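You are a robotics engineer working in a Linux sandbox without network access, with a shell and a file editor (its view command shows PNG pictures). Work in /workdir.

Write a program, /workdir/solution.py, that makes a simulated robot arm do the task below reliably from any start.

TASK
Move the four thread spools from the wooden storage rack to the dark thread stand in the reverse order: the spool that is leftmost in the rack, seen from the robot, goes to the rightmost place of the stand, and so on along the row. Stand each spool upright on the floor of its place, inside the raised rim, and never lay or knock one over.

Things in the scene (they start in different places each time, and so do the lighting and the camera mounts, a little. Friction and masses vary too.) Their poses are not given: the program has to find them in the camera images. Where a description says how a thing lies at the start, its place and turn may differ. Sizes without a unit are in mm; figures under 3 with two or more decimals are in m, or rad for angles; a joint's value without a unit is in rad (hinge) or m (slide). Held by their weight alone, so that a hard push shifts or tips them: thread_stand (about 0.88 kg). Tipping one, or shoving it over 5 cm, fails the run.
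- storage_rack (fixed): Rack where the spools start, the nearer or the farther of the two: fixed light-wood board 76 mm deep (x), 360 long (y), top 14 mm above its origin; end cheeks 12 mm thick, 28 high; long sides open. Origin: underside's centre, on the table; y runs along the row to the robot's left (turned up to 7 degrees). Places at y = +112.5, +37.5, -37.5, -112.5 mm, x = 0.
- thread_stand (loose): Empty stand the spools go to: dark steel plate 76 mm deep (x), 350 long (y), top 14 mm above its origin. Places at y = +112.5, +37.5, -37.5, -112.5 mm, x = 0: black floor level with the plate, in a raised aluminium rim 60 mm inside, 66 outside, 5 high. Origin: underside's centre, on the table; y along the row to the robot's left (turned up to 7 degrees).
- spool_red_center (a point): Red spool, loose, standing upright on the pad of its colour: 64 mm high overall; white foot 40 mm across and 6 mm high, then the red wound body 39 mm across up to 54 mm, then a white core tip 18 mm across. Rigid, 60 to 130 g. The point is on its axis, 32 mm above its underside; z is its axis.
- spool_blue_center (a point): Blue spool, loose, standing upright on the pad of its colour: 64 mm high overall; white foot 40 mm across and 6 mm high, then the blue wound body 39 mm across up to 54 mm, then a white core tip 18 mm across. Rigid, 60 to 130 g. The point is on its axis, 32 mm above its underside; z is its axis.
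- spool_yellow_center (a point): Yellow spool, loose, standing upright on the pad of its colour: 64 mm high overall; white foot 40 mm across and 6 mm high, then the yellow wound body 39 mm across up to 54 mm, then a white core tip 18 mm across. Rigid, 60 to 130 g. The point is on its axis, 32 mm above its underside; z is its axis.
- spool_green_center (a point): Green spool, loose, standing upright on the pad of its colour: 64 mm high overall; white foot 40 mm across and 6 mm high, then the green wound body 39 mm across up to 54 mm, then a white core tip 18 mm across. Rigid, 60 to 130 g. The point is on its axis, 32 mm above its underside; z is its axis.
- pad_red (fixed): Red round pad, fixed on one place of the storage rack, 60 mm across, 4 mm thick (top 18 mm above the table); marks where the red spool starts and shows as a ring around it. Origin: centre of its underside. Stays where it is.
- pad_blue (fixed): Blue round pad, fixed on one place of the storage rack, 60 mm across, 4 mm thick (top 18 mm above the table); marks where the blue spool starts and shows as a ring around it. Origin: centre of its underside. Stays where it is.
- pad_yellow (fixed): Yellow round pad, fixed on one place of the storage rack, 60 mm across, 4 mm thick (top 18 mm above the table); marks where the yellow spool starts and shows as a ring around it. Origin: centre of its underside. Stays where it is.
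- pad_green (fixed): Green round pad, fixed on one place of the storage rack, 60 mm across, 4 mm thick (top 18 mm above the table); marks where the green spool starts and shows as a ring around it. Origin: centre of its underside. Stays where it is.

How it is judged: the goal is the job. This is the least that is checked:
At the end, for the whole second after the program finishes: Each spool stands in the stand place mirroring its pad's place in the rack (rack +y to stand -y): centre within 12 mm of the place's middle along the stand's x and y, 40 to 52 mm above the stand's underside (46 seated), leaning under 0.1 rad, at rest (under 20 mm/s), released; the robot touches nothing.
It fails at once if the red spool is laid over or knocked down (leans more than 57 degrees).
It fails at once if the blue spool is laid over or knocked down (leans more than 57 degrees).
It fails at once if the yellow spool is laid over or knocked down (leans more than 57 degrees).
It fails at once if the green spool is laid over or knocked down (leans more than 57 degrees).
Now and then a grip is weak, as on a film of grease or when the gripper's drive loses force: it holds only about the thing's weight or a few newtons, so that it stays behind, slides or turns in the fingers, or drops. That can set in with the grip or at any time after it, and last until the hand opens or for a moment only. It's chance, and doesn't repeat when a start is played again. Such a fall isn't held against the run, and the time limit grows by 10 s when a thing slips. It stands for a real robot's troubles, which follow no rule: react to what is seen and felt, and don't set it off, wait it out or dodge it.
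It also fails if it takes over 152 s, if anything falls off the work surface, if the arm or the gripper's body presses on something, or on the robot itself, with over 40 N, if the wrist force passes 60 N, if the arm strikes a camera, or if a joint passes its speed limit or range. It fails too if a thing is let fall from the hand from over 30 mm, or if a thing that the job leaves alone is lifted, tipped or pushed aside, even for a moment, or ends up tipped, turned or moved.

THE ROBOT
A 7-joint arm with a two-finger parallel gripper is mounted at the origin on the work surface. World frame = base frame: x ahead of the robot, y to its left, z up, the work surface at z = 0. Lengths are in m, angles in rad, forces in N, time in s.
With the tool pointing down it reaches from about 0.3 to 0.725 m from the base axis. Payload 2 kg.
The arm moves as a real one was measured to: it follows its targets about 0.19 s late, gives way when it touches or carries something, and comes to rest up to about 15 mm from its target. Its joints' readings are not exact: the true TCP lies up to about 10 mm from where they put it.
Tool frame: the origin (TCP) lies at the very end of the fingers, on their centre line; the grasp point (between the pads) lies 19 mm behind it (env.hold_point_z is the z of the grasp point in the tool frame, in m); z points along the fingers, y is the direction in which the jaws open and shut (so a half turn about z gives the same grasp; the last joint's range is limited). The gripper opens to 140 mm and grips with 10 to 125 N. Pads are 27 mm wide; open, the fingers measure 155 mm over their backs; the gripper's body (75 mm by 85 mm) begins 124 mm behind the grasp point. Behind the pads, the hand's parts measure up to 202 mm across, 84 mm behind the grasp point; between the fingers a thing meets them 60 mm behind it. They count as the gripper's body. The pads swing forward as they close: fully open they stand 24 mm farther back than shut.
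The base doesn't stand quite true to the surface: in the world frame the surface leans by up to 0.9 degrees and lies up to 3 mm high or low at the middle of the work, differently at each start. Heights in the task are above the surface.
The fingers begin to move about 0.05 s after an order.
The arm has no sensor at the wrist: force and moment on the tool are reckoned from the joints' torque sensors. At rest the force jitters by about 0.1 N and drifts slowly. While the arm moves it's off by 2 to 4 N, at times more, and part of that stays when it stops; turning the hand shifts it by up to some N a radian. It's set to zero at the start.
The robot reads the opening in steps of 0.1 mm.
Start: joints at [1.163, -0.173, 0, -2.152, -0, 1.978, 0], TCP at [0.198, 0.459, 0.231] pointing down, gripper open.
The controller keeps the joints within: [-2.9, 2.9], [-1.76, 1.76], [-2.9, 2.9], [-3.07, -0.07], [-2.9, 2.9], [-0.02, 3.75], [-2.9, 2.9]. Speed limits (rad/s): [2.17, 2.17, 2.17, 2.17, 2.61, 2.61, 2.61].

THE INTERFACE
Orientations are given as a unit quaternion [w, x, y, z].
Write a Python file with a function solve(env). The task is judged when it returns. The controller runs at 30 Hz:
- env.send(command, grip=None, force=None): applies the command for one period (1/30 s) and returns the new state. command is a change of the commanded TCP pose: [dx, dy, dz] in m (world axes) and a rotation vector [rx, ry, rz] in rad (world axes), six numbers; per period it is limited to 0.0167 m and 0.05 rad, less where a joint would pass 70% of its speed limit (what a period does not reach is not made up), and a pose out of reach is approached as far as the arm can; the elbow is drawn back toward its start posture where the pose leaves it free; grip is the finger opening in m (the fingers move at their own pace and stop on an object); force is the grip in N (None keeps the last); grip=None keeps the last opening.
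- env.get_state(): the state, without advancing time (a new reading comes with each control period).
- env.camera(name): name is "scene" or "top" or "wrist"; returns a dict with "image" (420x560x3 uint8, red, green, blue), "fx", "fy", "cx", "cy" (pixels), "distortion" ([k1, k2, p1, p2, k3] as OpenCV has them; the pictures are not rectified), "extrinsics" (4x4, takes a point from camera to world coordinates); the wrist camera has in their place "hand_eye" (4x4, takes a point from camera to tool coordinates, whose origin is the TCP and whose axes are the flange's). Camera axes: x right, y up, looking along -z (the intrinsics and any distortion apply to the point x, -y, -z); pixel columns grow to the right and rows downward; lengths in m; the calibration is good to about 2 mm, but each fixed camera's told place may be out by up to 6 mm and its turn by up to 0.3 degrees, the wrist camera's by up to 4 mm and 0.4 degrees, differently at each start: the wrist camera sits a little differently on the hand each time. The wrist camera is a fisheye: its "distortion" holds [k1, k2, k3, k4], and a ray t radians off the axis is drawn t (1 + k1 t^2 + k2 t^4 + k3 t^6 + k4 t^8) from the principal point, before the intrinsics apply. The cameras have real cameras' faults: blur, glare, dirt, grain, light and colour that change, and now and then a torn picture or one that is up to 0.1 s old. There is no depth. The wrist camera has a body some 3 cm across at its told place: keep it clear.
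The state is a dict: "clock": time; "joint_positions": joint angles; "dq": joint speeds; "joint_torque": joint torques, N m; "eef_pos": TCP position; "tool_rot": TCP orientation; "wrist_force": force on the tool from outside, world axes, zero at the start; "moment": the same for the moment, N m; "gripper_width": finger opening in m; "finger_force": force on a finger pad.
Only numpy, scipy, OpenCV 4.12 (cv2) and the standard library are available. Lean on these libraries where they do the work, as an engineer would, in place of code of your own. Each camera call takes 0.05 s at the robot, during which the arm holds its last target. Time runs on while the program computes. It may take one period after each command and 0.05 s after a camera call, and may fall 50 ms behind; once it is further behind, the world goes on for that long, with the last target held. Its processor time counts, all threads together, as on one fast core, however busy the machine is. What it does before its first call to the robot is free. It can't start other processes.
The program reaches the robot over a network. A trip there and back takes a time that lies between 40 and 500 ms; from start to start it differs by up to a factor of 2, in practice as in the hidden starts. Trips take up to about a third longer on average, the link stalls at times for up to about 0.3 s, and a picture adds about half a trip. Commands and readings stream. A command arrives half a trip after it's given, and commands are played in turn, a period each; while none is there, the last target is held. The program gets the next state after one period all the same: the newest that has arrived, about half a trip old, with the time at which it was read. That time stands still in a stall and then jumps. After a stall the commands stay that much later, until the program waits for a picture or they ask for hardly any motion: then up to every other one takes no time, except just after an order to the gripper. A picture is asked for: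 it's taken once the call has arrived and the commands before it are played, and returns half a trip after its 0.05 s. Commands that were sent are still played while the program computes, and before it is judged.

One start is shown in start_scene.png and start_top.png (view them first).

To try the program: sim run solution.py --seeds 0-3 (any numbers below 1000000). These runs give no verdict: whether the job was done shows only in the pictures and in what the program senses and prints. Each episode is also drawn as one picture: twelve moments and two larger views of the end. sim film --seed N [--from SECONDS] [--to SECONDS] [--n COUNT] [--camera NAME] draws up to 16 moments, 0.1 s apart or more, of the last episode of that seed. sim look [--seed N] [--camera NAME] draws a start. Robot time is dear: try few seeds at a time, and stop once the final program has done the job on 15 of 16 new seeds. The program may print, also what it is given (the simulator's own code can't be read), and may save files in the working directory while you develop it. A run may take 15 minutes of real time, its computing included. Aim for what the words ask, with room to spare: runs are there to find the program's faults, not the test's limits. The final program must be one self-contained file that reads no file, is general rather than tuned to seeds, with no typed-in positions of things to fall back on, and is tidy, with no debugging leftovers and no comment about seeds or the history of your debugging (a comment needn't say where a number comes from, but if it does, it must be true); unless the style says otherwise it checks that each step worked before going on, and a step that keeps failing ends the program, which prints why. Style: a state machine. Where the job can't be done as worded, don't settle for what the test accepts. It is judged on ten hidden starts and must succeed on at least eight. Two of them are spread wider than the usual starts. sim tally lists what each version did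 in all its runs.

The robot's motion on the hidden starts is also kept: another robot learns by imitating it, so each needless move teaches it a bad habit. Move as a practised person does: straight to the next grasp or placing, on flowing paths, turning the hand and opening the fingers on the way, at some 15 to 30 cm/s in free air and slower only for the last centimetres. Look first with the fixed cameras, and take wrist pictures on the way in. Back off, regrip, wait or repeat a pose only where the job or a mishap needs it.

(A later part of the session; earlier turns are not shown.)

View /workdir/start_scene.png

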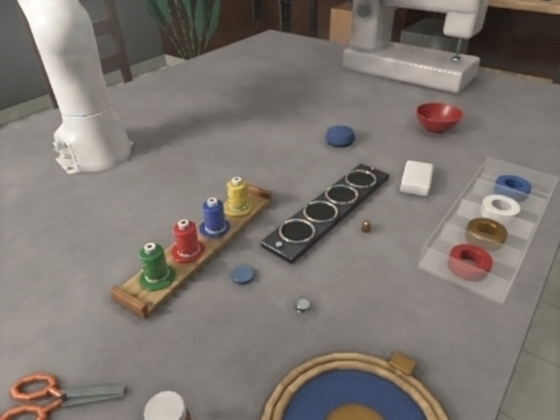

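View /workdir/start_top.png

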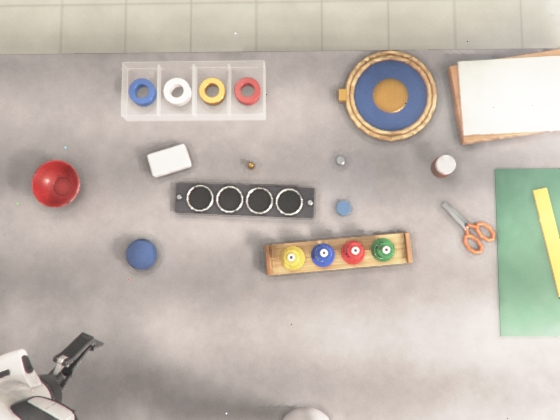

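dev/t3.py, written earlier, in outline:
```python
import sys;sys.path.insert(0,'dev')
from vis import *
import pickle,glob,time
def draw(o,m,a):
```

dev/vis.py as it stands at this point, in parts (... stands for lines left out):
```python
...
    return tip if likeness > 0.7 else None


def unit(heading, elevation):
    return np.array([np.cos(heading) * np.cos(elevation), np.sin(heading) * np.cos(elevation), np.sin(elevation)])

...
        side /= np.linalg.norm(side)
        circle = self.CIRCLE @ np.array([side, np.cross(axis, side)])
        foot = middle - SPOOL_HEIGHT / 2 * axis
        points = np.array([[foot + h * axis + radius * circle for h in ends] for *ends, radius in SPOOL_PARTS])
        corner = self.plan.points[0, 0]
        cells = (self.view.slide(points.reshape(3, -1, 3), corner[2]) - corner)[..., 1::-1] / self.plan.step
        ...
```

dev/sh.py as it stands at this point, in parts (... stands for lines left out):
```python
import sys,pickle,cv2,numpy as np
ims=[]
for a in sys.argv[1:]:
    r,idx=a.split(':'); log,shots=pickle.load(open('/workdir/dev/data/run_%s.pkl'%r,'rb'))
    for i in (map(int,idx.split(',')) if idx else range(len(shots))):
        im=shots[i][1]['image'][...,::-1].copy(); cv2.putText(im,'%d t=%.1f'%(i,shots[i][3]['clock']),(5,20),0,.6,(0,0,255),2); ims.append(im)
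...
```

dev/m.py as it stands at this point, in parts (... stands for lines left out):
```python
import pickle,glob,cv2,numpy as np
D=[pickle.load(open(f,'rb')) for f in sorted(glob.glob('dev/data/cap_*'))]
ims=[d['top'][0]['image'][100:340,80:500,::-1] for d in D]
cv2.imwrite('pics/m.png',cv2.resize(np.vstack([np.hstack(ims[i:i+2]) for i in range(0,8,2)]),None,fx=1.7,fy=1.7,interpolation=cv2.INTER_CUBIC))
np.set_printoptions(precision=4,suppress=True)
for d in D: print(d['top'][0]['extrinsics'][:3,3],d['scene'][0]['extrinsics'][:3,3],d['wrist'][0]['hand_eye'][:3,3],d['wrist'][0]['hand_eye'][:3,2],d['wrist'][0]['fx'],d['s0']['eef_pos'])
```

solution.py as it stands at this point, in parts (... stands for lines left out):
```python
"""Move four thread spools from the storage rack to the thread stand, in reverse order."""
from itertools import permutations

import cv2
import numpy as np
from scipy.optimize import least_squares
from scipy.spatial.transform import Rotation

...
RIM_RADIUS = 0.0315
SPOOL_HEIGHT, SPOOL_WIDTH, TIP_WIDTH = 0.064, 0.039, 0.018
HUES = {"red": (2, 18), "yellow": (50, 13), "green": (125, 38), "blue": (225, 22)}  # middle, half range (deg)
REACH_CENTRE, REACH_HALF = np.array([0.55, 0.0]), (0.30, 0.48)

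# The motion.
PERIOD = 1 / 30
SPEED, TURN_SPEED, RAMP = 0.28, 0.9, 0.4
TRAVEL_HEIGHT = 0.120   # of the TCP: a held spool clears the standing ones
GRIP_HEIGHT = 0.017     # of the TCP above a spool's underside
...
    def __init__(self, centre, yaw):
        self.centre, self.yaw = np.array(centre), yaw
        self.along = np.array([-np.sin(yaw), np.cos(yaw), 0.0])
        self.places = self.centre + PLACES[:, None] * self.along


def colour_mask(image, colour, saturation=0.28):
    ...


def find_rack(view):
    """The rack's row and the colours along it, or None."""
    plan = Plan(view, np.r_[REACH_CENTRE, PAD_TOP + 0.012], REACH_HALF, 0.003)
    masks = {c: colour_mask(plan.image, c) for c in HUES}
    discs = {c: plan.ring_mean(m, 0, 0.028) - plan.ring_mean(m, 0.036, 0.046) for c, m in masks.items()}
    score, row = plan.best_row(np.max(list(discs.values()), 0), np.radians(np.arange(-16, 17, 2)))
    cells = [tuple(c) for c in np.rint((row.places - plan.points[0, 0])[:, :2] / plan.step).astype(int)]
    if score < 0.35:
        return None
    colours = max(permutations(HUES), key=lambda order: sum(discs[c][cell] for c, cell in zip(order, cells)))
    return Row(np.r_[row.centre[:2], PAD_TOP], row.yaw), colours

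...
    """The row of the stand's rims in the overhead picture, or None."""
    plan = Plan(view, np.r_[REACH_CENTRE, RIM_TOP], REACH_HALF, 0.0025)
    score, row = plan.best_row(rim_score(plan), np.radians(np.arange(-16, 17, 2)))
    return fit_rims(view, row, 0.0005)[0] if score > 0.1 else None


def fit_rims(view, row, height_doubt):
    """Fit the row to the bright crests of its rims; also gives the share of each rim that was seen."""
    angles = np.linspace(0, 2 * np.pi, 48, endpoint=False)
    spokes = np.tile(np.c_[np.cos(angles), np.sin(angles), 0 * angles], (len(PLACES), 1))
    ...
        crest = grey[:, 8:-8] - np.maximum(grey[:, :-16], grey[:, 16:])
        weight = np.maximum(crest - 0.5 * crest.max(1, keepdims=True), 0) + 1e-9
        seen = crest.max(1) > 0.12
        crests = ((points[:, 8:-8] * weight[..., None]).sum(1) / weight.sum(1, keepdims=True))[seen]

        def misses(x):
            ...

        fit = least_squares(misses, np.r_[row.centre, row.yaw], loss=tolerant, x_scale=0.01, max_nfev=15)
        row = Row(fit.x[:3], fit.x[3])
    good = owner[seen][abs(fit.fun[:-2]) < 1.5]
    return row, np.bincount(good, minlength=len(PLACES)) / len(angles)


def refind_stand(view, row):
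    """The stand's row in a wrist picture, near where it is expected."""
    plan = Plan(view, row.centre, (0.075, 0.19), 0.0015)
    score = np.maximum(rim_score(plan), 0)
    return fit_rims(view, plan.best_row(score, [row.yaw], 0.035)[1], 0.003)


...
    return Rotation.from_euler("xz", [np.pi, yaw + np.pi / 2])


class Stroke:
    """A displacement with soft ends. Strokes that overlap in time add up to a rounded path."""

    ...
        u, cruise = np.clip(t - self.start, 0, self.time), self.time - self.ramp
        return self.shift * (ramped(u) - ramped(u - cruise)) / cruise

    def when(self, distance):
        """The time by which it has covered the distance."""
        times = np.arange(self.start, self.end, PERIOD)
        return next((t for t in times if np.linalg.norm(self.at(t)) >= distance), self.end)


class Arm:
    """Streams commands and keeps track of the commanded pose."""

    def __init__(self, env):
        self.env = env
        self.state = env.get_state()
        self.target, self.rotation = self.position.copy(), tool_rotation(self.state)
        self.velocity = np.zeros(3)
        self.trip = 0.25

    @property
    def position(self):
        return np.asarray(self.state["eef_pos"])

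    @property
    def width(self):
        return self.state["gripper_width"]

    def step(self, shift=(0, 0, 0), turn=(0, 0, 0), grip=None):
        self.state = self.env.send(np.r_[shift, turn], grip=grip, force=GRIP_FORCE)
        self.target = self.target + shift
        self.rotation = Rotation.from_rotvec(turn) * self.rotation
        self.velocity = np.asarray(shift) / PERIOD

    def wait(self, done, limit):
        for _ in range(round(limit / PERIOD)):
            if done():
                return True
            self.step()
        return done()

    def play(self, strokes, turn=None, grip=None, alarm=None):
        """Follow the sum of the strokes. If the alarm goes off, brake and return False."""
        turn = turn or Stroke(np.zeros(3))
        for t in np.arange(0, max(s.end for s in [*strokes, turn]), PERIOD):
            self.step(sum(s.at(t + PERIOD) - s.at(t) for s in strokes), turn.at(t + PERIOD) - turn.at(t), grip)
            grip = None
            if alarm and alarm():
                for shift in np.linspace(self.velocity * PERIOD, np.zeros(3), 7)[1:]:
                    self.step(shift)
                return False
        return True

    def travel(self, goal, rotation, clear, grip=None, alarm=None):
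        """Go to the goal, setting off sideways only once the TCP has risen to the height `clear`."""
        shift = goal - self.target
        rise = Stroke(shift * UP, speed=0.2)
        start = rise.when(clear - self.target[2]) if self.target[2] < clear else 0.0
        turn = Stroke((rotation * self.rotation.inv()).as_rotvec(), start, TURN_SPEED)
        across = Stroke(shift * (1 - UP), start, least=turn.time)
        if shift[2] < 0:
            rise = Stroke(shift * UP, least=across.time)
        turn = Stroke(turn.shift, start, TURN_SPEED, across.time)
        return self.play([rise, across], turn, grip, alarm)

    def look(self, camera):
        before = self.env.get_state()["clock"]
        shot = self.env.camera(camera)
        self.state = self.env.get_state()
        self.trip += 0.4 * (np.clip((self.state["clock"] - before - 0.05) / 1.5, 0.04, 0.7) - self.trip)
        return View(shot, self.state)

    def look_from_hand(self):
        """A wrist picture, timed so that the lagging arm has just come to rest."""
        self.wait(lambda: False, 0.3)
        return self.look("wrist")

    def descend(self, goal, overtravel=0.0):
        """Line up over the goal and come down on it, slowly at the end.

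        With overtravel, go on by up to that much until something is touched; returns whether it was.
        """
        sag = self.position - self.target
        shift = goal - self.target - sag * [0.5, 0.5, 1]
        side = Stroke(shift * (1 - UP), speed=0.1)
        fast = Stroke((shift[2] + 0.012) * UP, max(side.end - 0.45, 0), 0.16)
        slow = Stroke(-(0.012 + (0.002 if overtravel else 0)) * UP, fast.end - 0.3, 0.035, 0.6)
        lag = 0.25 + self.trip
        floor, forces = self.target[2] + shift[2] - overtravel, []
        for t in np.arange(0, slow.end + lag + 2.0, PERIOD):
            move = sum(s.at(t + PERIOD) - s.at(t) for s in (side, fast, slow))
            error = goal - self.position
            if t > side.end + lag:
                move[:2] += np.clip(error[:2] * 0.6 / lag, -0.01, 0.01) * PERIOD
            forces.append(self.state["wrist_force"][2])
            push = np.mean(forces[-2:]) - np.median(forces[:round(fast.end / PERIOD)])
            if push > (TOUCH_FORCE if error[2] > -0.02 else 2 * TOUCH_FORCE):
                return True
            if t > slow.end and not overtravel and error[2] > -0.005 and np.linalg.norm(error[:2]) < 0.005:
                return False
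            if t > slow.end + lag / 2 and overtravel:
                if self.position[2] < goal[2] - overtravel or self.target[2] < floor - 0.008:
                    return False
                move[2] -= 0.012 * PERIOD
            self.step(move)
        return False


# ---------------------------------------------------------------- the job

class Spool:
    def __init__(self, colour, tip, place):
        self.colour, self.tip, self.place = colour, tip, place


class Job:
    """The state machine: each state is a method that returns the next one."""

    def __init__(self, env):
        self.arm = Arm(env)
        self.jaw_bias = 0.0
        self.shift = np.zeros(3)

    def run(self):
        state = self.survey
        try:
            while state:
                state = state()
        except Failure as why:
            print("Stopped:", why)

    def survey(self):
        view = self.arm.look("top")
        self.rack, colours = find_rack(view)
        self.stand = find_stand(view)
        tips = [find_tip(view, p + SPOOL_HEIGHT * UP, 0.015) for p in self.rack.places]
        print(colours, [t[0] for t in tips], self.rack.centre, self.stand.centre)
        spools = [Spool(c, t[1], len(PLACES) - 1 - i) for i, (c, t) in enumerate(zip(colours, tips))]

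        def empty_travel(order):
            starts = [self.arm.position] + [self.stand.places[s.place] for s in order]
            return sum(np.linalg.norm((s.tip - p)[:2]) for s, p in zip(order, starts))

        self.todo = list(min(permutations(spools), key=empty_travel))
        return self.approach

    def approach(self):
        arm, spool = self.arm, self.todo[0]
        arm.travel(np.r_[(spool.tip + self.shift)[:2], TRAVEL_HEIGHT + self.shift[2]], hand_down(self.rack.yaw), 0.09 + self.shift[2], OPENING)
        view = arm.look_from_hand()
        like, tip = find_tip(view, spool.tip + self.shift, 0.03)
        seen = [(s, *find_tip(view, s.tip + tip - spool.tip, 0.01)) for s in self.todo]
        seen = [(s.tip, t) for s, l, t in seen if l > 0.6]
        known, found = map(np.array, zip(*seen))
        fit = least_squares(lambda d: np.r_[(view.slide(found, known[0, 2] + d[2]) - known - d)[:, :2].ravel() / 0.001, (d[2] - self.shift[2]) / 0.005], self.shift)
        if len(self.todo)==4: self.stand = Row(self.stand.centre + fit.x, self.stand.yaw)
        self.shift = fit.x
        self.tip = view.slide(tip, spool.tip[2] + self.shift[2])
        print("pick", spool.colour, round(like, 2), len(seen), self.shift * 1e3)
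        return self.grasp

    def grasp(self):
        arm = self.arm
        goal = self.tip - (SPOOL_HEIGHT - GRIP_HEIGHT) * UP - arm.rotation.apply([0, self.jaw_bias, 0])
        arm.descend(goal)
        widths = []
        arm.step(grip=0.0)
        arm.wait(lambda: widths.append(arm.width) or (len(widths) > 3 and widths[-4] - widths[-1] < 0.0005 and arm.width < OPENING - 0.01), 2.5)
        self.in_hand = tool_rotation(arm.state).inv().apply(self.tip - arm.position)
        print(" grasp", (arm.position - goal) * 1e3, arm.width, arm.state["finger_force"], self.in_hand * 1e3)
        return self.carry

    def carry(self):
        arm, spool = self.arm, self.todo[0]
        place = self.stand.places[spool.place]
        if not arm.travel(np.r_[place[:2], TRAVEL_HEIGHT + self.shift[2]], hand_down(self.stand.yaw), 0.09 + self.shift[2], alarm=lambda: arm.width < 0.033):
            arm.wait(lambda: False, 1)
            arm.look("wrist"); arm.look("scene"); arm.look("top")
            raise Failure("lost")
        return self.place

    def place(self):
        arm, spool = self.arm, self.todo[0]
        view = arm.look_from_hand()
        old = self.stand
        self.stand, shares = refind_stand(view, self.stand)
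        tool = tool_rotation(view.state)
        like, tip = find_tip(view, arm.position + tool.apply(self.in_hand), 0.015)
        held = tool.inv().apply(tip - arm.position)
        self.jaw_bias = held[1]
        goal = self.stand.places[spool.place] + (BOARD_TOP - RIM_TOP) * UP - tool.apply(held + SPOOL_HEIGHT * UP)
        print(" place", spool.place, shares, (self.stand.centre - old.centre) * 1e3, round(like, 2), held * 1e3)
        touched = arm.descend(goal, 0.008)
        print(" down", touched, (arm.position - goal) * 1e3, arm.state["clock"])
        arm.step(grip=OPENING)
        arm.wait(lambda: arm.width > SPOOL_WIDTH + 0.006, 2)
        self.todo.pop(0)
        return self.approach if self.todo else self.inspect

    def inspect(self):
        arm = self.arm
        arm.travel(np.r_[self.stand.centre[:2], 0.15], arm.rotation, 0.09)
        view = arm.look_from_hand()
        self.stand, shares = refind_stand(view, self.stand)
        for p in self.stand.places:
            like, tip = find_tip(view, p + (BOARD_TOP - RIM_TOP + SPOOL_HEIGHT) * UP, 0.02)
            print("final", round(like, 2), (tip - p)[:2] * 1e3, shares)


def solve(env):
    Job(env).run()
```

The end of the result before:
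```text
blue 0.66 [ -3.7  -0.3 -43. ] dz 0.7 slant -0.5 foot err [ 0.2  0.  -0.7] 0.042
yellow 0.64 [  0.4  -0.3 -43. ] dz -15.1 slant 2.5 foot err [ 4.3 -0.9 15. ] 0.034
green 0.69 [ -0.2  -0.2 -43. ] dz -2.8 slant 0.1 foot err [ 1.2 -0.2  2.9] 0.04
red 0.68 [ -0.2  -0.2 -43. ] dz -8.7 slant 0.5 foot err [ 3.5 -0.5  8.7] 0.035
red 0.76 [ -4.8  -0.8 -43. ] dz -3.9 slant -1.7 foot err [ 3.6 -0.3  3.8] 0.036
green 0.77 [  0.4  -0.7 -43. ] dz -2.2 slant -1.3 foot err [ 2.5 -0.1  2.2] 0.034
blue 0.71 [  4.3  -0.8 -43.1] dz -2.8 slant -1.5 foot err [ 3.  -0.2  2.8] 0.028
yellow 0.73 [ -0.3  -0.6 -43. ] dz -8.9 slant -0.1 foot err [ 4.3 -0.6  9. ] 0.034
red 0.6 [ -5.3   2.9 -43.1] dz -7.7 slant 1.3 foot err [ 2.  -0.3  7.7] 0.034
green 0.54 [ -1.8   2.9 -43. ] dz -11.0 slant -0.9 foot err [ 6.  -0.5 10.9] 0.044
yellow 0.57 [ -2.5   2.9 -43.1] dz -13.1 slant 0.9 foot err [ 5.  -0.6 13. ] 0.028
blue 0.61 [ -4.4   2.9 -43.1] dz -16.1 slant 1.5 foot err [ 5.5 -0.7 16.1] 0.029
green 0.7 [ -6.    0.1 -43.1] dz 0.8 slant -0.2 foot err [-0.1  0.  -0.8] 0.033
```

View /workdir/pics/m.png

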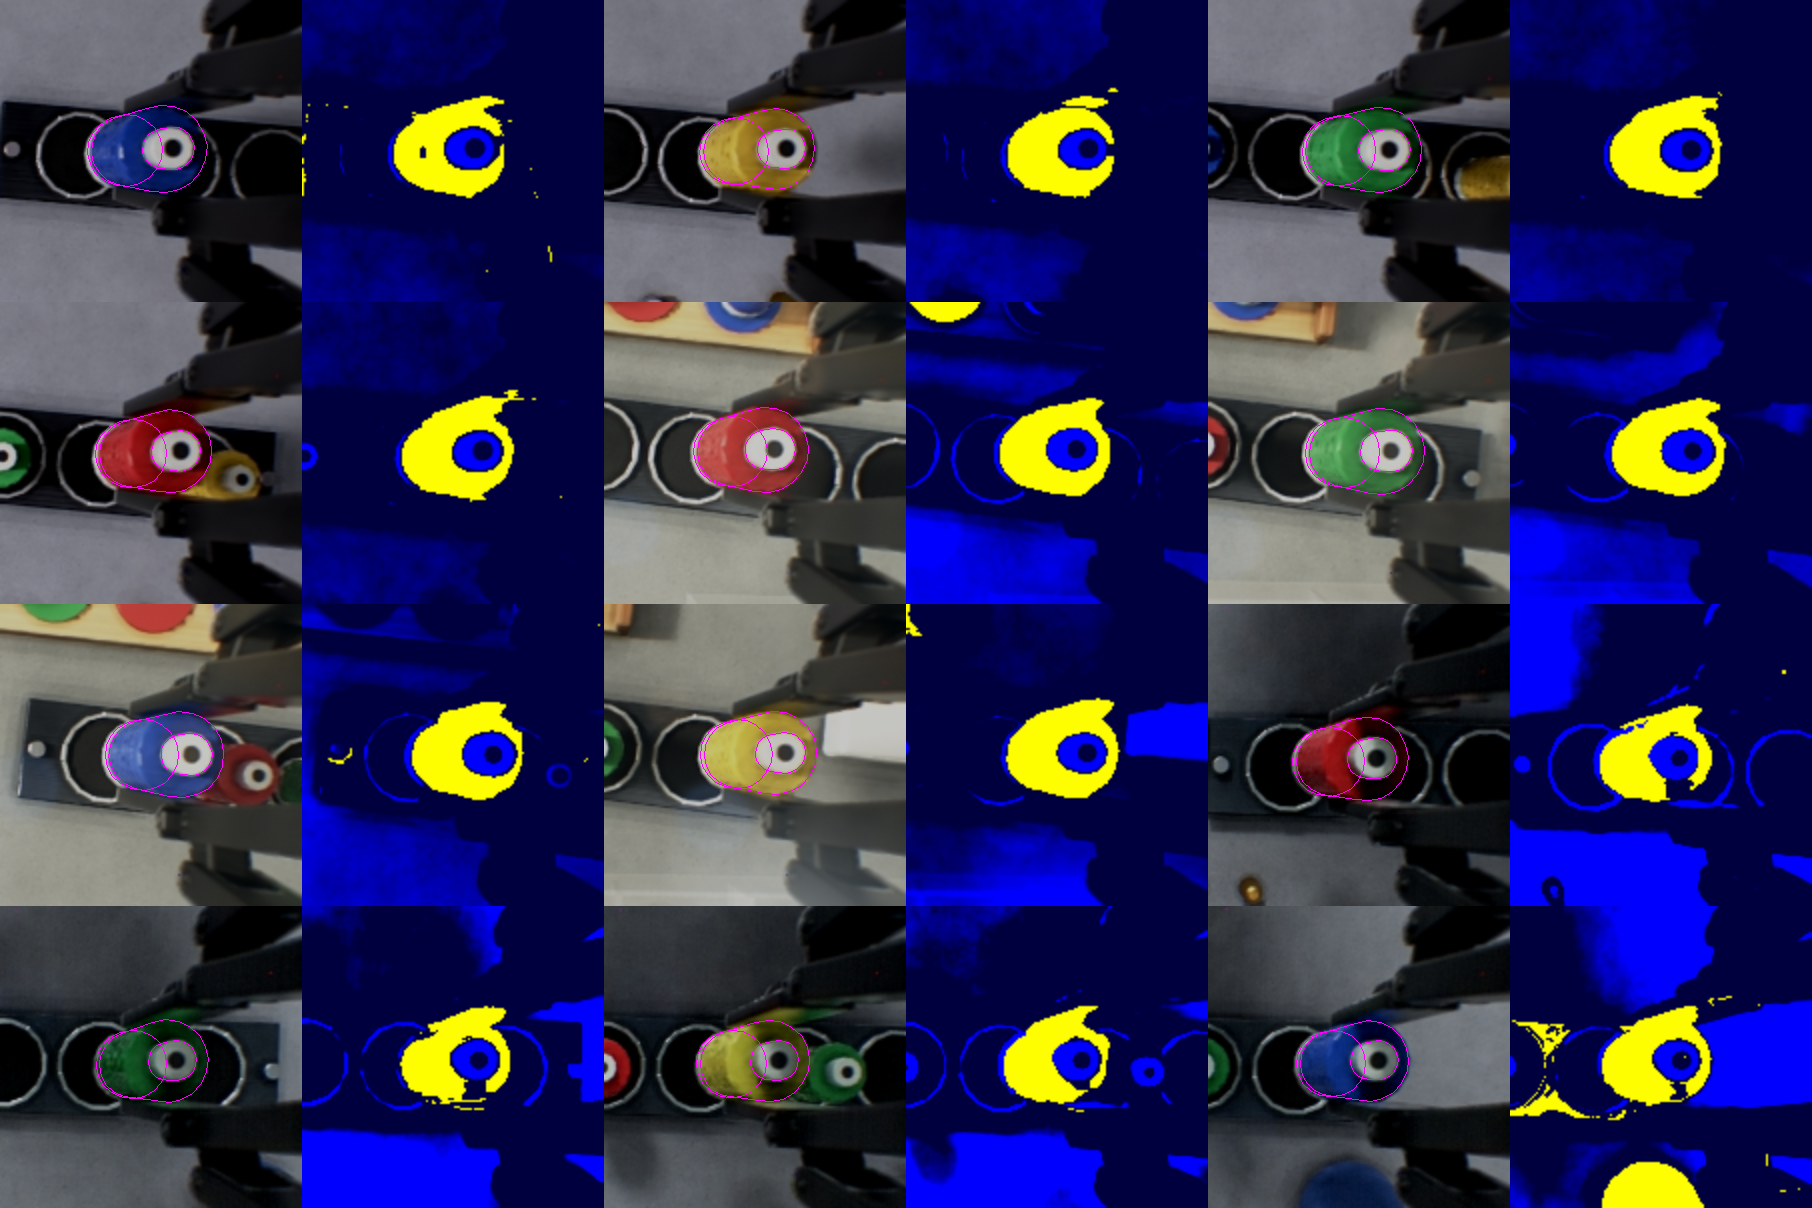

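```bash
cd /workdir; python3 - <<'E'
v=open('dev/vis.py').read()
v=v.replace('''"""Move four thread spools from the storage rack to the thread stand, in reverse order."""''','''"""Move four thread spools from the storage rack to the thread stand, in reverse order.

The overhead camera finds the rack, the spools and the stand. A wrist picture above each spool and
each place corrects that estimate, and each spool is lowered until it is felt to stand. A spool that
slips out of the fingers is searched for and taken up again, with a leaning hand if it has toppled.
"""''')
v=v.replace('''REACH_CENTRE, REACH_HALF = np.array([0.55, 0.0]), (0.30, 0.48)''','''RACK_HALF, STAND_HALF = (0.038, 0.180), (0.038, 0.175)
REACH_CENTRE, REACH_HALF = np.array([0.55, 0.0]), (0.30, 0.48)  # the part of the table that is searched

# The arm: modified Denavit-Hartenberg rows (a, d, alpha), and the joint ranges less a margin.
LINKS = [(0, 0.333, 0), (0, 0, -90), (0, 0.316, 90), (0.0825, 0, 90),
         (-0.0825, 0.384, -90), (0, 0, 90), (0.088, 0.107, 90)]
JOINT_LOW = np.array([-2.7, -1.6, -2.7, -2.85, -2.7, 0.2, -2.7])
JOINT_HIGH = np.array([2.7, 1.6, 2.7, -0.6, 2.7, 3.6, 2.7])
# The hand as boxes in the tool frame: half sizes along x and y, then from z to z.
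HAND_BOXES = [(0.018, 0.055, -0.06, 0.0), (0.024, 0.085, -0.145, -0.06), (0.045, 0.06, -0.26, -0.145)]''')
a=v.index("SPEED, TURN_SPEED"); b=v.index("UP = np")
v=v[:a]+'''SPEED, TURN_SPEED, RAMP = 0.28, 0.8, 0.5
TRAVEL_HEIGHT = 0.120   # of the TCP: a held spool clears the standing ones
CLEAR_HEIGHT = 0.092    # of the TCP: the fingertips clear a standing spool
GRIP_HEIGHT = 0.014     # of the TCP above a spool's underside
OPENING, GRIP_FORCE, TOUCH_FORCE = 0.072, 40.0, 3.5
MOST_LEAN = np.radians(50)      # of the hand
SAFE_SLANT = np.radians(17)     # a spool set down with this much slant rights itself
TRIES = 4
'''+v[b:]
v=v.replace('''        self.places = self.centre + PLACES[:, None] * self.along
''','''        self.across = np.cross(self.along, UP)
        self.places = self.centre + PLACES[:, None] * self.along

    def moved(self, shift):
        return Row(self.centre + shift, self.yaw)

    def covers(self, point, half):
        offset = point - self.centre
        return abs(offset @ self.across) < half[0] and abs(offset @ self.along) < half[1]
''')
v=v.replace("foot + h * axis + radius * circle for h in ends] for","foot + h * axis + (radius - self.plan.step / 2) * circle for h in ends]\n                           for")
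v=v.replace("    return fit_rims(view, row, 0.0005)[0] if score > 0.1 else None","    return fit_rims(view, row, 0.0001) if score > 0.1 else None")
v=v.replace('''"""Fit the row to the bright crests of its rims; also gives the share of each rim that was seen."""''','''"""The row fitted to the bright crests of its rims, or None if too little of them shows."""''')
v=v.replace('''        crests = ((points''','''        if seen.sum() < len(angles) / 2:
            return None
        crests = ((points''')
v=v.replace('''    good = owner[seen][abs(fit.fun[:-2]) < 1.5]
    return row, np.bincount(good, minlength=len(PLACES)) / len(angles)''','''    return row if np.sum(abs(fit.fun[:-2]) < 1.5) > 0.6 * len(angles) else None''')
v=v.replace('''near where it is expected."""''','''near where it is expected, or None."""''')
v=v.replace("[row.yaw], 0.035)[1], 0.003)","[row.yaw], 0.03)[1], 0.003)")
v=v.replace('''def unit(heading''','''def level_distance(a, b):
    return np.linalg.norm((a - b)[:2])


def unit(heading''')
v+='''


def find_lying(view, colour, near, reach, fixtures, support):
    """The middle and the axis of a toppled spool, or None."""
    plan = Plan(view, near, (reach, reach), 0.003)
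    blobs = plan.ring_mean(colour_mask(plan.image, colour) * ~fixtures(plan), 0, 0.018)
    found = []
    for _ in range(3):
        share, blob = plan.peak(blobs)
        if share < 0.35:
            break
        blobs[np.linalg.norm(plan.points - blob, axis=-1) < 0.045] = 0
        outlines = [Outline(view, colour, blob, fixtures)]
        headings = np.linspace(0, 2 * np.pi, 8, endpoint=False)
        found += [fit_lying(outlines, blob, unit(h, 0), support, 120) for h in headings]
    best = max(found, key=lambda f: f[0], default=[0])
    return best[1:] if best[0] > 0.45 else None


def fit_lying(outlines, middle, axis, support, tries):
    """Refine the pose of a toppled spool on one or more views; returns (score, middle, axis)."""
    ends = [support(middle + d * axis) for d in (-0.025, 0, 0.02)]
    height = SPOOL_WIDTH / 2 + max(ends[1], (ends[0] + ends[2]) / 2)

    def pose(x):
        return x[:3], unit(*x[3:] / 0.03)

    def score(x):
        doubt = ((x[2] - height) / 0.006) ** 2 + (x[4] / 0.03 / 0.2) ** 2
        return np.mean([o.score(*pose(x)) for o in outlines]) - 0.01 * doubt

    start = np.r_[middle[:2], height, 0.03 * np.arctan2(axis[1], axis[0]), 0]
    best, x = climb(score, start, [0.005, 0.005, 0.003, 0.008, 0.004], tries)
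    return best, *pose(x)


def find_foot(view, colour, tip):
    """The middle of the underside of a spool that stands, perhaps leaning, with its tip as given."""
    outline = Outline(view, colour, tip - SPOOL_HEIGHT / 2 * UP)

    def axis(x):
        return np.r_[-x, np.sqrt(max(SPOOL_HEIGHT ** 2 - x @ x, 0))] / SPOOL_HEIGHT

    _, x = climb(lambda x: outline.score(tip - SPOOL_HEIGHT / 2 * axis(x), axis(x)) - 0.003 * (x @ x) / 0.005 ** 2,
                 np.zeros(2), [0.005, 0.005], 60)
    return tip - SPOOL_HEIGHT * axis(x)


class Hold:
    """How a spool sits between the fingers: its middle in the tool frame, and its slant about the jaw axis."""

    def __init__(self, middle, slant):
        self.middle, self.slant = middle, slant
        self.axis = np.array([np.sin(slant), 0, -np.cos(slant)])
        self.tip, self.foot = middle + SPOOL_HEIGHT / 2 * self.axis, middle - SPOOL_HEIGHT / 2 * self.axis

    def changed(self, slide, aside, off_centre, turn):
        turned = Hold(self.middle, self.slant + turn)
        side = np.cross(turned.axis, [0, 1, 0])
        return Hold(self.middle - slide * turned.axis + aside * side + [0, off_centre, 0], turned.slant)


def refind_hold(view, colour, hold):
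    """The hold as the wrist picture shows it (the spool may have slid or turned), or None."""
    tool, tcp = tool_rotation(view.state).as_matrix(), view.state["eef_pos"]
    tip = find_tip(view, colour, tcp + tool @ hold.tip, 0.03)
    if tip is not None:
        moved = (tip - tcp) @ tool - hold.tip
        if abs(hold.slant) < 0.1 and abs(moved[0]) < 0.0035:
            return Hold(hold.middle + moved, hold.slant)
    outline = Outline(view, colour, tcp + tool @ hold.middle)

    def score(x):
        guess = hold.changed(*x[:3], x[3] / 0.03)
        doubt = np.sum((x / [0.02 if x[0] > 0 else 0.004, 0.002, 0.004, 0.015]) ** 2)
        if tip is not None:
            doubt += (level_distance(view.slide(tcp + tool @ guess.tip, tip[2]), tip) / 0.0005) ** 2
        return outline.score(tcp + tool @ guess.middle, tool @ guess.axis) - 0.005 * doubt

    best, x = climb(score, np.zeros(4), [0.008, 0.002, 0.002, 0.006], 250)
    return hold.changed(*x[:3], x[3] / 0.03) if best > 0.3 else None


# ---------------------------------------------------------------- motion

def hand_rotation(angles):
    """At (yaw, 0) the fingers point down with the jaws across a row of that yaw; the second angle leans them along it."""
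    yaw, lean = angles
    return Rotation.from_euler("yxz", [lean, np.pi, yaw + np.pi / 2])


def kinematics(joints, tool_length):
    """The TCP's position, the tool's rotation matrix and the Jacobian."""
    pose, frames = np.eye(4), []
    for (a, d, alpha), q in zip(LINKS, joints):
        ca, sa, c, s = np.cos(np.radians(alpha)), np.sin(np.radians(alpha)), np.cos(q), np.sin(q)
        pose = pose @ [[c, -s, 0, a], [s * ca, c * ca, -sa, -d * sa], [s * sa, c * sa, ca, d * ca], [0, 0, 0, 1]]
        frames.append(pose[:3, 2:])
    axes, origins = np.moveaxis(frames, -1, 0)
    tcp = origins[-1] + tool_length * axes[-1]
    return tcp, pose[:3, :3], np.c_[np.cross(axes, tcp - origins), axes].T


'''
o=open('dev/v1.py').read()
v+=o[o.index("class Stroke"):o.index("class Arm")]
v+='''class Arm:
    """Streams commands and keeps track of the commanded position and hand angles."""

    def __init__(self, env):
        self.env = env
        self.state = env.get_state()
        self.target, self.rotation = self.position.copy(), tool_rotation(self.state)
        x_axis = self.rotation.apply([1, 0, 0])
        self.angles = np.array([np.arctan2(x_axis[1], x_axis[0]) - np.pi / 2, 0.0])
        self.tool_length = np.linalg.norm(self.position - kinematics(self.state["joint_positions"], 0)[0])
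        self.trip = 0.25

    @property
    def position(self):
        return np.asarray(self.state["eef_pos"])

    @property
    def width(self):
        return self.state["gripper_width"]

    def step(self, shift=(0, 0, 0), turn=(0, 0), grip=None):
        self.target, self.angles = self.target + shift, self.angles + turn
        rotation = hand_rotation(self.angles)
        command = np.r_[shift, (rotation * self.rotation.inv()).as_rotvec()]
        self.rotation = rotation
        self.state = self.env.send(command, grip=grip, force=GRIP_FORCE)

    def wait(self, seconds, done=lambda: False):
        for _ in range(round(seconds / PERIOD)):
            if done():
                break
            self.step()

    def effort(self, poses):
        """The joint travel needed to pass through the (position, angles) poses; infinite if out of reach."""
        joints, travel = np.array(self.state["joint_positions"]), 0.0
        here = np.r_[self.target, self.angles]
        for position, angles in poses:
            for point in np.linspace(here, np.r_[position, angles], 16)[[*range(1, 16), -1, -1]]:
                tcp, rotation, jacobian = kinematics(joints, self.tool_length)
                error = np.r_[point[:3] - tcp, (hand_rotation(point[3:]) * Rotation.from_matrix(rotation.T)).as_rotvec()]
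                change = jacobian.T @ np.linalg.solve(jacobian @ jacobian.T + 1e-4 * np.eye(6), error)
                joints, travel = joints + change, travel + np.linalg.norm(change)
                if np.any(joints < JOINT_LOW) or np.any(joints > JOINT_HIGH):
                    return np.inf
            here = point
        return travel

    def travel(self, goal, angles, clear, grip=None, alarm=None):
        """Go to the goal, setting off sideways only once the TCP has risen to the height `clear`.

        If the alarm goes off on the way, brake and return False.
        """
        shift, turn = goal - self.target, angles - self.angles
        rise = Stroke(shift * UP, speed=0.22)
        start = rise.when(clear - self.target[2]) if self.target[2] < clear else 0.0
        leaning = max(abs(angles[1]), abs(self.angles[1])) > 0.1
        turning = Stroke(turn, speed=TURN_SPEED * (0.7 if leaning else 1)).time
        across = Stroke(shift * (1 - UP), start, least=turning)
        turn = Stroke(turn, start, least=across.time, speed=TURN_SPEED)
        if shift[2] < 0:
            rise = Stroke(shift * UP, least=across.time)
        for t in np.arange(0, max(rise.end, across.end), PERIOD):
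            move, swing = rise.pace(t) + across.pace(t), turn.pace(t)
            self.step(move, swing, grip)
            grip = None
            if alarm and alarm():
                for share in np.linspace(1, 0, 9)[1:]:
                    self.step(share * move, share * swing)
                return False
        return True

    def look(self, camera):
        before = self.env.get_state()["clock"]
        shot = self.env.camera(camera)
        self.state = self.env.get_state()
        self.trip += 0.5 * (np.clip((self.state["clock"] - before - 0.05) / 1.5, 0.04, 0.7) - self.trip)
        return View(shot, self.state)

    def look_from_hand(self):
        """A wrist picture, timed so that the lagging arm has just come to rest."""
        self.wait(0.4)
        view = self.look("wrist")
        behind = self.rotation * tool_rotation(self.state).inv()
        if np.linalg.norm(self.target - self.position) > 0.03 or behind.magnitude() > 0.1:
            # The controller cut some commands short: send what is missing.
            for share in np.diff(np.cos(np.linspace(np.pi, 0, 30))) / 2:
                self.env.send(share * np.r_[self.target - view.state["eef_pos"], behind.as_rotvec()])
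            self.wait(0.4)
            view = self.look("wrist")
        return view

    def descend(self, goal, press=False, alarm=None):
        """Line up over the goal and come down on it, slowly at the end. Returns whether something was touched.

        With `press`, the command goes on below the goal until the yielding arm feels a touch.
        """
        sag = self.position - self.target
        shift = goal - self.target - sag * [0.5, 0.5, 1]
        side = Stroke(shift * (1 - UP), speed=0.08)
        fast = Stroke((shift[2] + 0.012) * UP, max(side.end - 0.45, 0), 0.18)
        slow = Stroke(-(0.036 if press else 0.014) * UP, fast.end - 0.35, 0.03, 0.6)
        lag, forces = 0.25 + self.trip, []
        for t in np.arange(0, slow.end + lag + 0.5, PERIOD):
            move = side.pace(t) + fast.pace(t) + slow.pace(t)
            error = goal - self.position
            if t > side.end + lag and error[2] < -0.002:
                move[:2] += np.clip(error[:2] * 0.5 / lag, -0.01, 0.01) * PERIOD
            forces.append(self.state["wrist_force"][2])
            push = np.mean(forces[-2:]) - np.median(forces[:round((fast.end + lag) / PERIOD)])
            if push > (TOUCH_FORCE if error[2] > -0.012 else 2 * TOUCH_FORCE):
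                return True
            arrived = t > slow.end and error[2] > -0.006 and np.linalg.norm(error[:2]) < 0.004
            if (arrived and not press) or (alarm and alarm()):
                break
            self.step(move)
        return False

    def close(self):
        """Shut the fingers and wait until they have stopped."""
        widths = [self.width] * 3

        def stopped():
            widths.append(self.width)
            gripping = self.state["finger_force"] > 0.8 * GRIP_FORCE
            return self.width < SPOOL_WIDTH + 0.004 and abs(widths[-2 if gripping else -4] - self.width) < 0.0005

        self.step(grip=0.0)
        self.wait(1.5 + self.trip, stopped)

    def open(self):
        """Open the fingers while taking the load off the arm, so that the hand stays where it is."""
        slack = max(self.position[2] - self.target[2], 0)
        for _ in range(8):
            self.step(slack / 8 * UP, grip=OPENING)


# ---------------------------------------------------------------- the job

class Spool:
    """A spool: `tip` is where it stands (None once it is lost or held), `place` is its place in the stand."""

    def __init__(self, colour, tip, place):
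        self.colour, self.tip, self.place = colour, tip, place
        self.last_seen = tip
        self.mishaps = 0


class Job:
    """The state machine: each state is a method that returns the next one."""

    def __init__(self, env):
        self.arm = Arm(env)
        self.overhead = self.rack = self.stand = None
        self.spools, self.todo = [], []
        self.registered = False
        self.shift = np.zeros(3)    # from the overhead camera's world to the arm's
        self.jaw_centre = 0.0       # the tool y at which the wrist camera sees a held spool
        self.hold = self.place_angles = self.place_goal = None
        self.lying = None           # the toppled spool's outline, middle and axis

    def run(self):
        state = self.survey
        try:
            while state:
                state = state()
        except Failure as why:
            print("Stopped:", why)

    # ---- helpers

    @property
    def spool(self):
        return self.todo[0]

    def go(self, point, angles, height=TRAVEL_HEIGHT, **options):
        """Travel to above the point."""
        return self.arm.travel(np.r_[point[:2], self.shift[2] + height], np.array(angles, float),
                               self.shift[2] + CLEAR_HEIGHT, **options)

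    def empty_handed(self):
        return self.arm.width < SPOOL_WIDTH - 0.008

    def mishap(self, what, where):
        """Count a mishap with the current spool and go looking for it."""
        spool = self.spool
        print(f"The {spool.colour} spool {what}.")
        spool.tip, spool.last_seen = None, where
        spool.mishaps += 1
        if spool.mishaps > TRIES:
            raise Failure(f"the {spool.colour} spool {what}, after {TRIES} further tries")
        return self.search

    def support(self, point):
        """The height of what lies under the point."""
        if self.rack.covers(point, RACK_HALF):
            return self.rack.centre[2]
        if self.stand.covers(point, STAND_HALF):
            return self.stand.centre[2] - RIM_TOP + BOARD_TOP
        return self.shift[2]

    def fixtures(self, plan):
        """Where a plan shows things of the current spool's colour that were there from the start."""
        mask = colour_mask(self.overhead.sample(plan.points - self.shift), self.spool.colour)
        return plan.ring_mean(mask, 0, 0.006) > 0.2

    def hand_fits(self, tcp, angles):
        """Whether the hand in this pose keeps off the other standing spools."""
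        rim = SPOOL_WIDTH / 2 * np.c_[Outline.CIRCLE, np.zeros(len(Outline.CIRCLE))]
        skin = np.vstack([np.zeros(3), rim - 0.01 * UP, rim - 0.03 * UP])
        for other in self.spools:
            if other is not self.spool and other.tip is not None:
                x, y, z = hand_rotation(angles).inv().apply(other.tip + skin - tcp).T
                if any(np.any((abs(x) < a) & (abs(y) < b) & (low < z) & (z < high)) for a, b, low, high in HAND_BOXES):
                    return False
        return True

    def floor(self):
        """The middle of the floor of the current spool's place."""
        return self.stand.places[self.spool.place] - (RIM_TOP - BOARD_TOP) * UP

    def plan_placing(self, hold, before=()):
        """(effort, hand angles) for standing a spool so held in its place, after passing the poses `before`."""
        lean = np.clip(hold.slant, -MOST_LEAN, MOST_LEAN) if abs(hold.slant) > 0.06 else 0.0
        if lean == 0:
            return 0.0, (self.stand.yaw, 0.0)
        plans = [(np.inf, None)]
        for angles in (self.stand.yaw, lean), (self.stand.yaw - np.pi, lean):
            tcp = self.floor() - hand_rotation(angles).apply(hold.foot)
            if abs(hold.slant - lean) < SAFE_SLANT and self.hand_fits(tcp, angles):
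                plans.append((self.arm.effort([*before, (tcp + 0.1 * UP, angles), (tcp, angles)]), angles))
        return min(plans, key=lambda plan: plan[0])

    def register(self, view, tip):
        """Tie the overhead estimates to the arm. The spacing of the tips gives their height."""
        pairs = [(s.tip, find_tip(view, s.colour, s.tip + tip - self.spool.tip, 0.01)) for s in self.spools]
        known, found = map(np.array, zip(*[pair for pair in pairs if pair[1] is not None]))

        def misses(shift):
            return np.r_[(view.slide(found, known[0, 2] + shift[2]) - known - shift)[:, :2].ravel() / 0.001, shift[2] / 0.006]

        self.shift = least_squares(misses, np.zeros(3)).x
        self.rack, self.stand = self.rack.moved(self.shift), self.stand.moved(self.shift)
        for spool in self.spools:
            spool.tip = spool.tip + self.shift
        self.registered = True

    def seated(self, view, spool):
        """Whether the picture shows the spool standing on the floor of its place."""
        floor = self.stand.places[spool.place] - (RIM_TOP - BOARD_TOP) * UP
        tip = find_tip(view, spool.colour, floor + SPOOL_HEIGHT * UP, 0.02)
        if tip is None:
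            return False
        foot = find_foot(view, spool.colour, tip)
        return level_distance(tip, floor) < 0.0105 and level_distance(foot, floor) < 0.0115

    # ---- states

    def survey(self):
        """Find the rack, the spools and the stand from above, and choose the order."""
        for _ in range(TRIES):
            view = self.overhead = self.arm.look("top")
            self.rack, colours = find_rack(view)
            self.stand = find_stand(view)
            if self.rack and self.stand:
                tips = [find_tip(view, c, p + SPOOL_HEIGHT * UP, 0.018) for c, p in zip(colours, self.rack.places)]
                if all(tip is not None for tip in tips):
                    break
        else:
            raise Failure("the overhead camera does not show the rack, the four spools and the stand")
        self.spools = [Spool(c, tip, place) for c, tip, place in zip(colours, tips, reversed(range(len(PLACES))))]

        def empty_travel(order):
            starts = [self.arm.position] + [self.stand.places[s.place] for s in order]
            return sum(level_distance(s.tip, start) for s, start in zip(order, starts))

        self.todo = list(min(permutations(self.spools), key=empty_travel))
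        return self.approach

    def choose(self):
        if not self.todo:
            return self.inspect
        return self.search if self.spool.tip is None else self.approach

    def approach(self):
        """Go to above a standing spool and see exactly where it is."""
        spool = self.spool
        tcp = spool.tip - (SPOOL_HEIGHT - GRIP_HEIGHT) * UP
        yaws = self.rack.yaw - np.radians([0, 20, -20, 40, -40, 65, 90])
        yaw = next((yaw for yaw in yaws if self.hand_fits(tcp, (yaw, 0))), yaws[0])
        if level_distance(self.arm.target, tcp) > 0.015 or np.abs(self.arm.angles - (yaw, 0)).max() > 0.1 or self.arm.target[2] < tcp[2] + 0.06:
            self.go(tcp, (yaw, 0), grip=OPENING)
        for _ in range(2):
            view = self.arm.look_from_hand()
            tip = find_tip(view, spool.colour, spool.tip, 0.04)
            if tip is not None:
                break
        else:
            return self.mishap("is not where it stood", spool.tip)
        if not self.registered:
            self.register(view, tip)
        spool.tip = view.slide(tip, spool.tip[2])
        return self.grasp

    def grasp(self):
        spool = self.spool
        return self.take(spool.tip - (SPOOL_HEIGHT - GRIP_HEIGHT) * UP, spool.tip - SPOOL_HEIGHT / 2 * UP, UP)

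    def take(self, tcp, middle, axis):
        """Come down around the spool, shut the fingers and check that it is between them."""
        arm = self.arm
        if arm.width < OPENING - 0.005:
            raise Failure("the fingers do not open")
        tcp = tcp - arm.rotation.apply([0, self.jaw_centre, 0])
        if arm.descend(tcp) and arm.position[2] > tcp[2] + 0.012:
            return self.mishap("could not be reached: the fingers met something", middle)
        arm.close()
        if abs(arm.width - SPOOL_WIDTH) > 0.006:
            return self.mishap("was not gripped", middle)
        to_tool = tool_rotation(arm.state).inv()
        (x, _, z), axis = to_tool.apply(middle - arm.position), to_tool.apply(axis)
        self.hold = Hold(np.array([x, self.jaw_centre, z]), np.arctan2(axis[0], -axis[2]))
        self.spool.tip = None
        return self.carry

    def carry(self):
        """Take the spool to above its place, upright."""
        effort, self.place_angles = self.plan_placing(self.hold)
        if effort == np.inf:
            raise Failure(f"the {self.spool.colour} spool is held so askew that it cannot be stood in its place")
        foot = hand_rotation(self.place_angles).apply(self.hold.foot)
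        height = max(TRAVEL_HEIGHT, TRAVEL_HEIGHT - GRIP_HEIGHT - 0.004 - foot[2])
        if not self.go(self.floor() - foot, self.place_angles, height, alarm=self.empty_handed):
            return self.mishap("slipped out of the fingers", self.arm.position)
        return self.align

    def align(self):
        """See the place and the held spool in one picture."""
        arm = self.arm
        for _ in range(TRIES):
            view = arm.look_from_hand()
            if self.empty_handed():
                return self.mishap("slipped out of the fingers", arm.position)
            stand, hold = refind_stand(view, self.stand), refind_hold(view, self.spool.colour, self.hold)
            if stand and hold:
                break
        else:
            raise Failure(f"the wrist camera does not show the stand and the {self.spool.colour} spool")
        turned = abs(hold.slant - self.hold.slant) > 0.12 and abs(hold.slant - self.place_angles[1]) > 0.15
        self.stand, self.hold = stand, hold
        if turned:
            self.mishap("turned in the fingers", arm.position)
            return self.carry
        if self.place_angles[1] == 0:
            self.jaw_centre = hold.middle[1]
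        self.place_goal = self.floor() - tool_rotation(view.state).apply(hold.foot)
        return self.set_down

    def set_down(self):
        """Lower the spool until it is felt to stand, and let go."""
        arm, spool = self.arm, self.spool
        touched = arm.descend(self.place_goal, press=True, alarm=self.empty_handed)
        error, dropped = arm.position - self.place_goal, self.empty_handed()
        if error[2] > 0.03 and not dropped:
            self.mishap("met something above its place", arm.position)
            return self.carry
        arm.open()
        as_expected = touched and abs(error[2]) < 0.009 and np.linalg.norm(error[:2]) < 0.006
        if dropped or not as_expected or self.place_angles[1] != 0:
            spool.last_seen = self.floor()
            return self.search
        spool.tip = self.floor() + SPOOL_HEIGHT * UP
        self.todo.pop(0)
        return self.choose

    def search(self):
        """Find out where and how the spool has come to rest."""
        arm, spool = self.arm, self.spool
        arm.open()
        near = np.r_[spool.last_seen[:2], self.shift[2] + SPOOL_WIDTH / 2]
        yaw = self.stand.yaw if self.stand.covers(near, STAND_HALF) else self.rack.yaw
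        for aside, height, reach in (0.0, TRAVEL_HEIGHT, 0.14), (0.1, 0.24, 0.3), (-0.06, 0.24, 0.3):
            self.go(near + aside * self.rack.along, (yaw, 0), height)
            view = arm.look_from_hand()
            if self.stand.covers(near, STAND_HALF):
                self.stand = refind_stand(view, self.stand) or self.stand
            tip = find_tip(view, spool.colour, np.r_[near[:2], self.support(near) + SPOOL_HEIGHT], reach)
            if tip is not None:
                spool.tip = view.slide(tip, self.support(tip) + SPOOL_HEIGHT)
                if not self.seated(view, spool):
                    spool.mishaps += self.stand.covers(spool.tip, STAND_HALF)
                    return self.approach
                self.todo.pop(0)
                return self.choose
            pose = find_lying(view, spool.colour, near, reach, self.fixtures, self.support)
            if pose:
                self.lying = Outline(view, spool.colour, pose[0], self.fixtures), *pose
                return self.grasp_lying
        raise Failure(f"the {spool.colour} spool is nowhere to be seen")

    def plan_lying_grasp(self, middle, axis):
        """Hand angles from which the toppled spool can be taken and stood up, or None."""
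        heading = np.arctan2(axis[1], axis[0]) - np.pi / 2
        for lean in np.radians([45, 35, 25, 15, 55]):
            plans = []
            for half_turns in range(-2, 3):
                angles = np.array([heading + half_turns * np.pi, lean if half_turns % 2 else -lean])
                rotation = hand_rotation(angles)
                tcp = middle + rotation.apply([0, 0, 0.008])
                if abs(angles[0] - self.arm.angles[0]) < 4.5 and self.hand_fits(tcp, angles):
                    x, _, z = rotation.inv().apply(axis)
                    before = [(tcp + height * UP, angles) for height in (0.1, 0, 0.1)]
                    effort, _ = self.plan_placing(Hold(np.array([0, 0, -0.008]), np.arctan2(x, -z)), before)
                    plans.append((effort, angles))
            effort, angles = min(plans, key=lambda plan: plan[0], default=(np.inf, None))
            if effort < np.inf:
                return angles
        return None

    def grasp_lying(self):
        """Take a toppled spool with the hand leaning over its tip, so that leaning it back stands the spool up."""
        spool = self.spool
        outline, middle, axis = self.lying
        spool.last_seen = middle
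        angles = self.plan_lying_grasp(middle, axis)
        if angles is None:
            if all(other.tip is None for other in self.todo):
                raise Failure(f"the {spool.colour} spool has toppled where the hand cannot stand it up")
            self.todo.append(self.todo.pop(0))
            return self.choose
        self.go(middle, angles)
        view = self.arm.look_from_hand()
        outlines = [outline, Outline(view, spool.colour, middle, self.fixtures)]
        score, middle, seen_axis = max((fit_lying(outlines, middle, sign * axis, self.support, 400) for sign in (1, -1)),
                                       key=lambda fit: fit[0])
        if score < 0.35 or seen_axis @ axis < 0.9:
            return self.mishap("does not lie as it seemed to", middle)
        return self.take(middle + self.arm.rotation.apply([0, 0, 0.008]), middle, seen_axis)

    def inspect(self):
        """Rise over the stand and check that every spool is seated."""
        self.go(self.stand.centre, (self.stand.yaw, 0), 0.15)
        for _ in range(2):
            view = self.arm.look_from_hand()
            self.stand = refind_stand(view, self.stand) or self.stand
            self.todo = [spool for spool in self.spools if not self.seated(view, spool)]
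            if not self.todo:
                print("All four spools stand in their places.")
                return None
        for spool in self.todo:
            spool.tip, spool.last_seen = None, self.stand.places[spool.place]
        return self.mishap("is not seated in its place", self.spool.last_seen)


def solve(env):
    Job(env).run()
'''
v=v.replace('''    def when(self, distance):''','''    def pace(self, t):
        """The displacement during the period that begins at t."""
        return self.at(t + PERIOD) - self.at(t)

    def when(self, distance):''')
v=v.replace('''    if score < 0.35:
        return None
    colours''','''    if score < 0.3:
        return None, None
    colours''').replace("and the colours along it, or None.","and the colours along it, or (None, None).")
open('solution.py','w').write(v)
E
cat > dev/t4.py <<'E'
import sys;sys.path.insert(0,'.')
from solution import *
sys.path.insert(0,'dev')
from t3 import draw
import pickle,glob,time
np.set_printoptions(precision=1,suppress=True,linewidth=200)
class Env:
    def __init__(s,shots): s.shots=shots
    def get_state(s): return s.shots[0][3]
    def camera(s,n): return s.shots[0][1]
def job(r):
    log,shots=pickle.load(open('dev/data/run_%s.pkl'%r,'rb')); j=Job(Env(shots)); j.survey()
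    v=View(shots[1][1],shots[1][3]); j.register(v,find_tip(v,j.spool.colour,j.spool.tip,.04)); return j,log,shots
if __name__=='__main__':
  ims=[]
  for r,i,col in [(21374690545,4,'red'),(21374743040,2,'green'),(21374641575,2,'red')]:
    j,log,shots=job(r); j.todo=[s for s in j.spools if s.colour==col]
    st=log[200][2]; k=kinematics(st['joint_positions'],j.arm.tool_length); print(j.arm.tool_length,(k[0]-st['eef_pos'])*1e3,np.abs(k[1]-tool_rotation(st).as_matrix()).max())
    v=View(shots[i][1],shots[i][3]); near=np.r_[v.state['eef_pos'][:2]+[.08,0],.025]; t=time.time()
    print('tip',find_tip(v,col,near+.05*UP,.2))
    p=find_lying(v,col,near,.2,j.fixtures,j.support); print(p and (p[0]*1e3,p[1]*100),time.time()-t)
    if p:
        o=Outline(v,col,p[0],j.fixtures); ims.append(draw(o,*p)); print([round(fit_lying([o],p[0],s*p[1],j.support,400)[0],3) for s in(1,-1)])
        j.arm.state=v.state; j.arm.target=v.state['eef_pos']; j.arm.angles=np.array([j.stand.yaw,0]); t=time.time(); a=j.plan_lying_grasp(*p); print('plan',a if a is None else np.degrees(a),time.time()-t)
  for r in 21128614595,21128534084,21128390551:
    j,log,shots=job(r); v=View(shots[9][1],shots[9][3]); j.stand=refind_stand(v,j.stand)
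    for s in j.spools:
        f=j.stand.places[s.place]-.005*UP; tip=find_tip(v,s.colour,f+.064*UP,.02); print(s.colour,(tip-f)[:2]*1e3,(find_foot(v,s.colour,tip)-f)[:2]*1e3)
  cv2.imwrite('pics/m.png',np.hstack(ims))
E
python3 dev/t4.py
```

View /workdir/pics/m.png

```text
0.24386599999999992 [ 0. -0.  0.] 1.8093165854438098e-15
tip None
(array([558.3, -23.9,  24.4]), array([-91.9,  38.8,  -6.9])) 0.7711536884307861
[np.float64(0.689), np.float64(0.629)]
plan [ 67.1 -45. ] 0.1905975341796875
0.24386600000000003 [ 0. -0. -0.] 1.6878859421254333e-15
tip None
(array([699.3,  75. ,  20.9]), array([98. , 19.9, -0.2])) 0.5363967418670654
[np.float64(1.148), np.float64(0.803)]
plan None 0.20316052436828613
0.24386599999999997 [ 0. -0.  0.] 1.7139067942650854e-15
tip None
(array([601.2, -38.3,  27.5]), array([-53.2,  55.3, -64. ])) 0.5744752883911133
[np.float64(0.381), np.float64(0.311)]
plan None 0.008952140808105469
red [ 4.6 -1.8] [ 3.7 -0.6]
yellow [2.5 1.8] [ 1.6 -0.9]
green [2.7 0.9] [2.1 0.5]
blue [ 4.5 -3. ] [ 4.6 -1.2]
blue [0.1 1. ] [-1.9  4.5]
red [ 1.1 -0.2] [3.9 0. ]
green [ 1.5 -4.4] [ 2.8 -3.1]
yellow [ 2.1 -5.2] [ 2.3 -5.6]
blue [ 2.2 -1.6] [ 4.2 -3.8]
green [ 3.4 -2.9] [ 6.4 -4.9]
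red [ 4. -1.] [5.1 0.1]
yellow [ 4.3 -1.6] [ 6.  -0.6]
```

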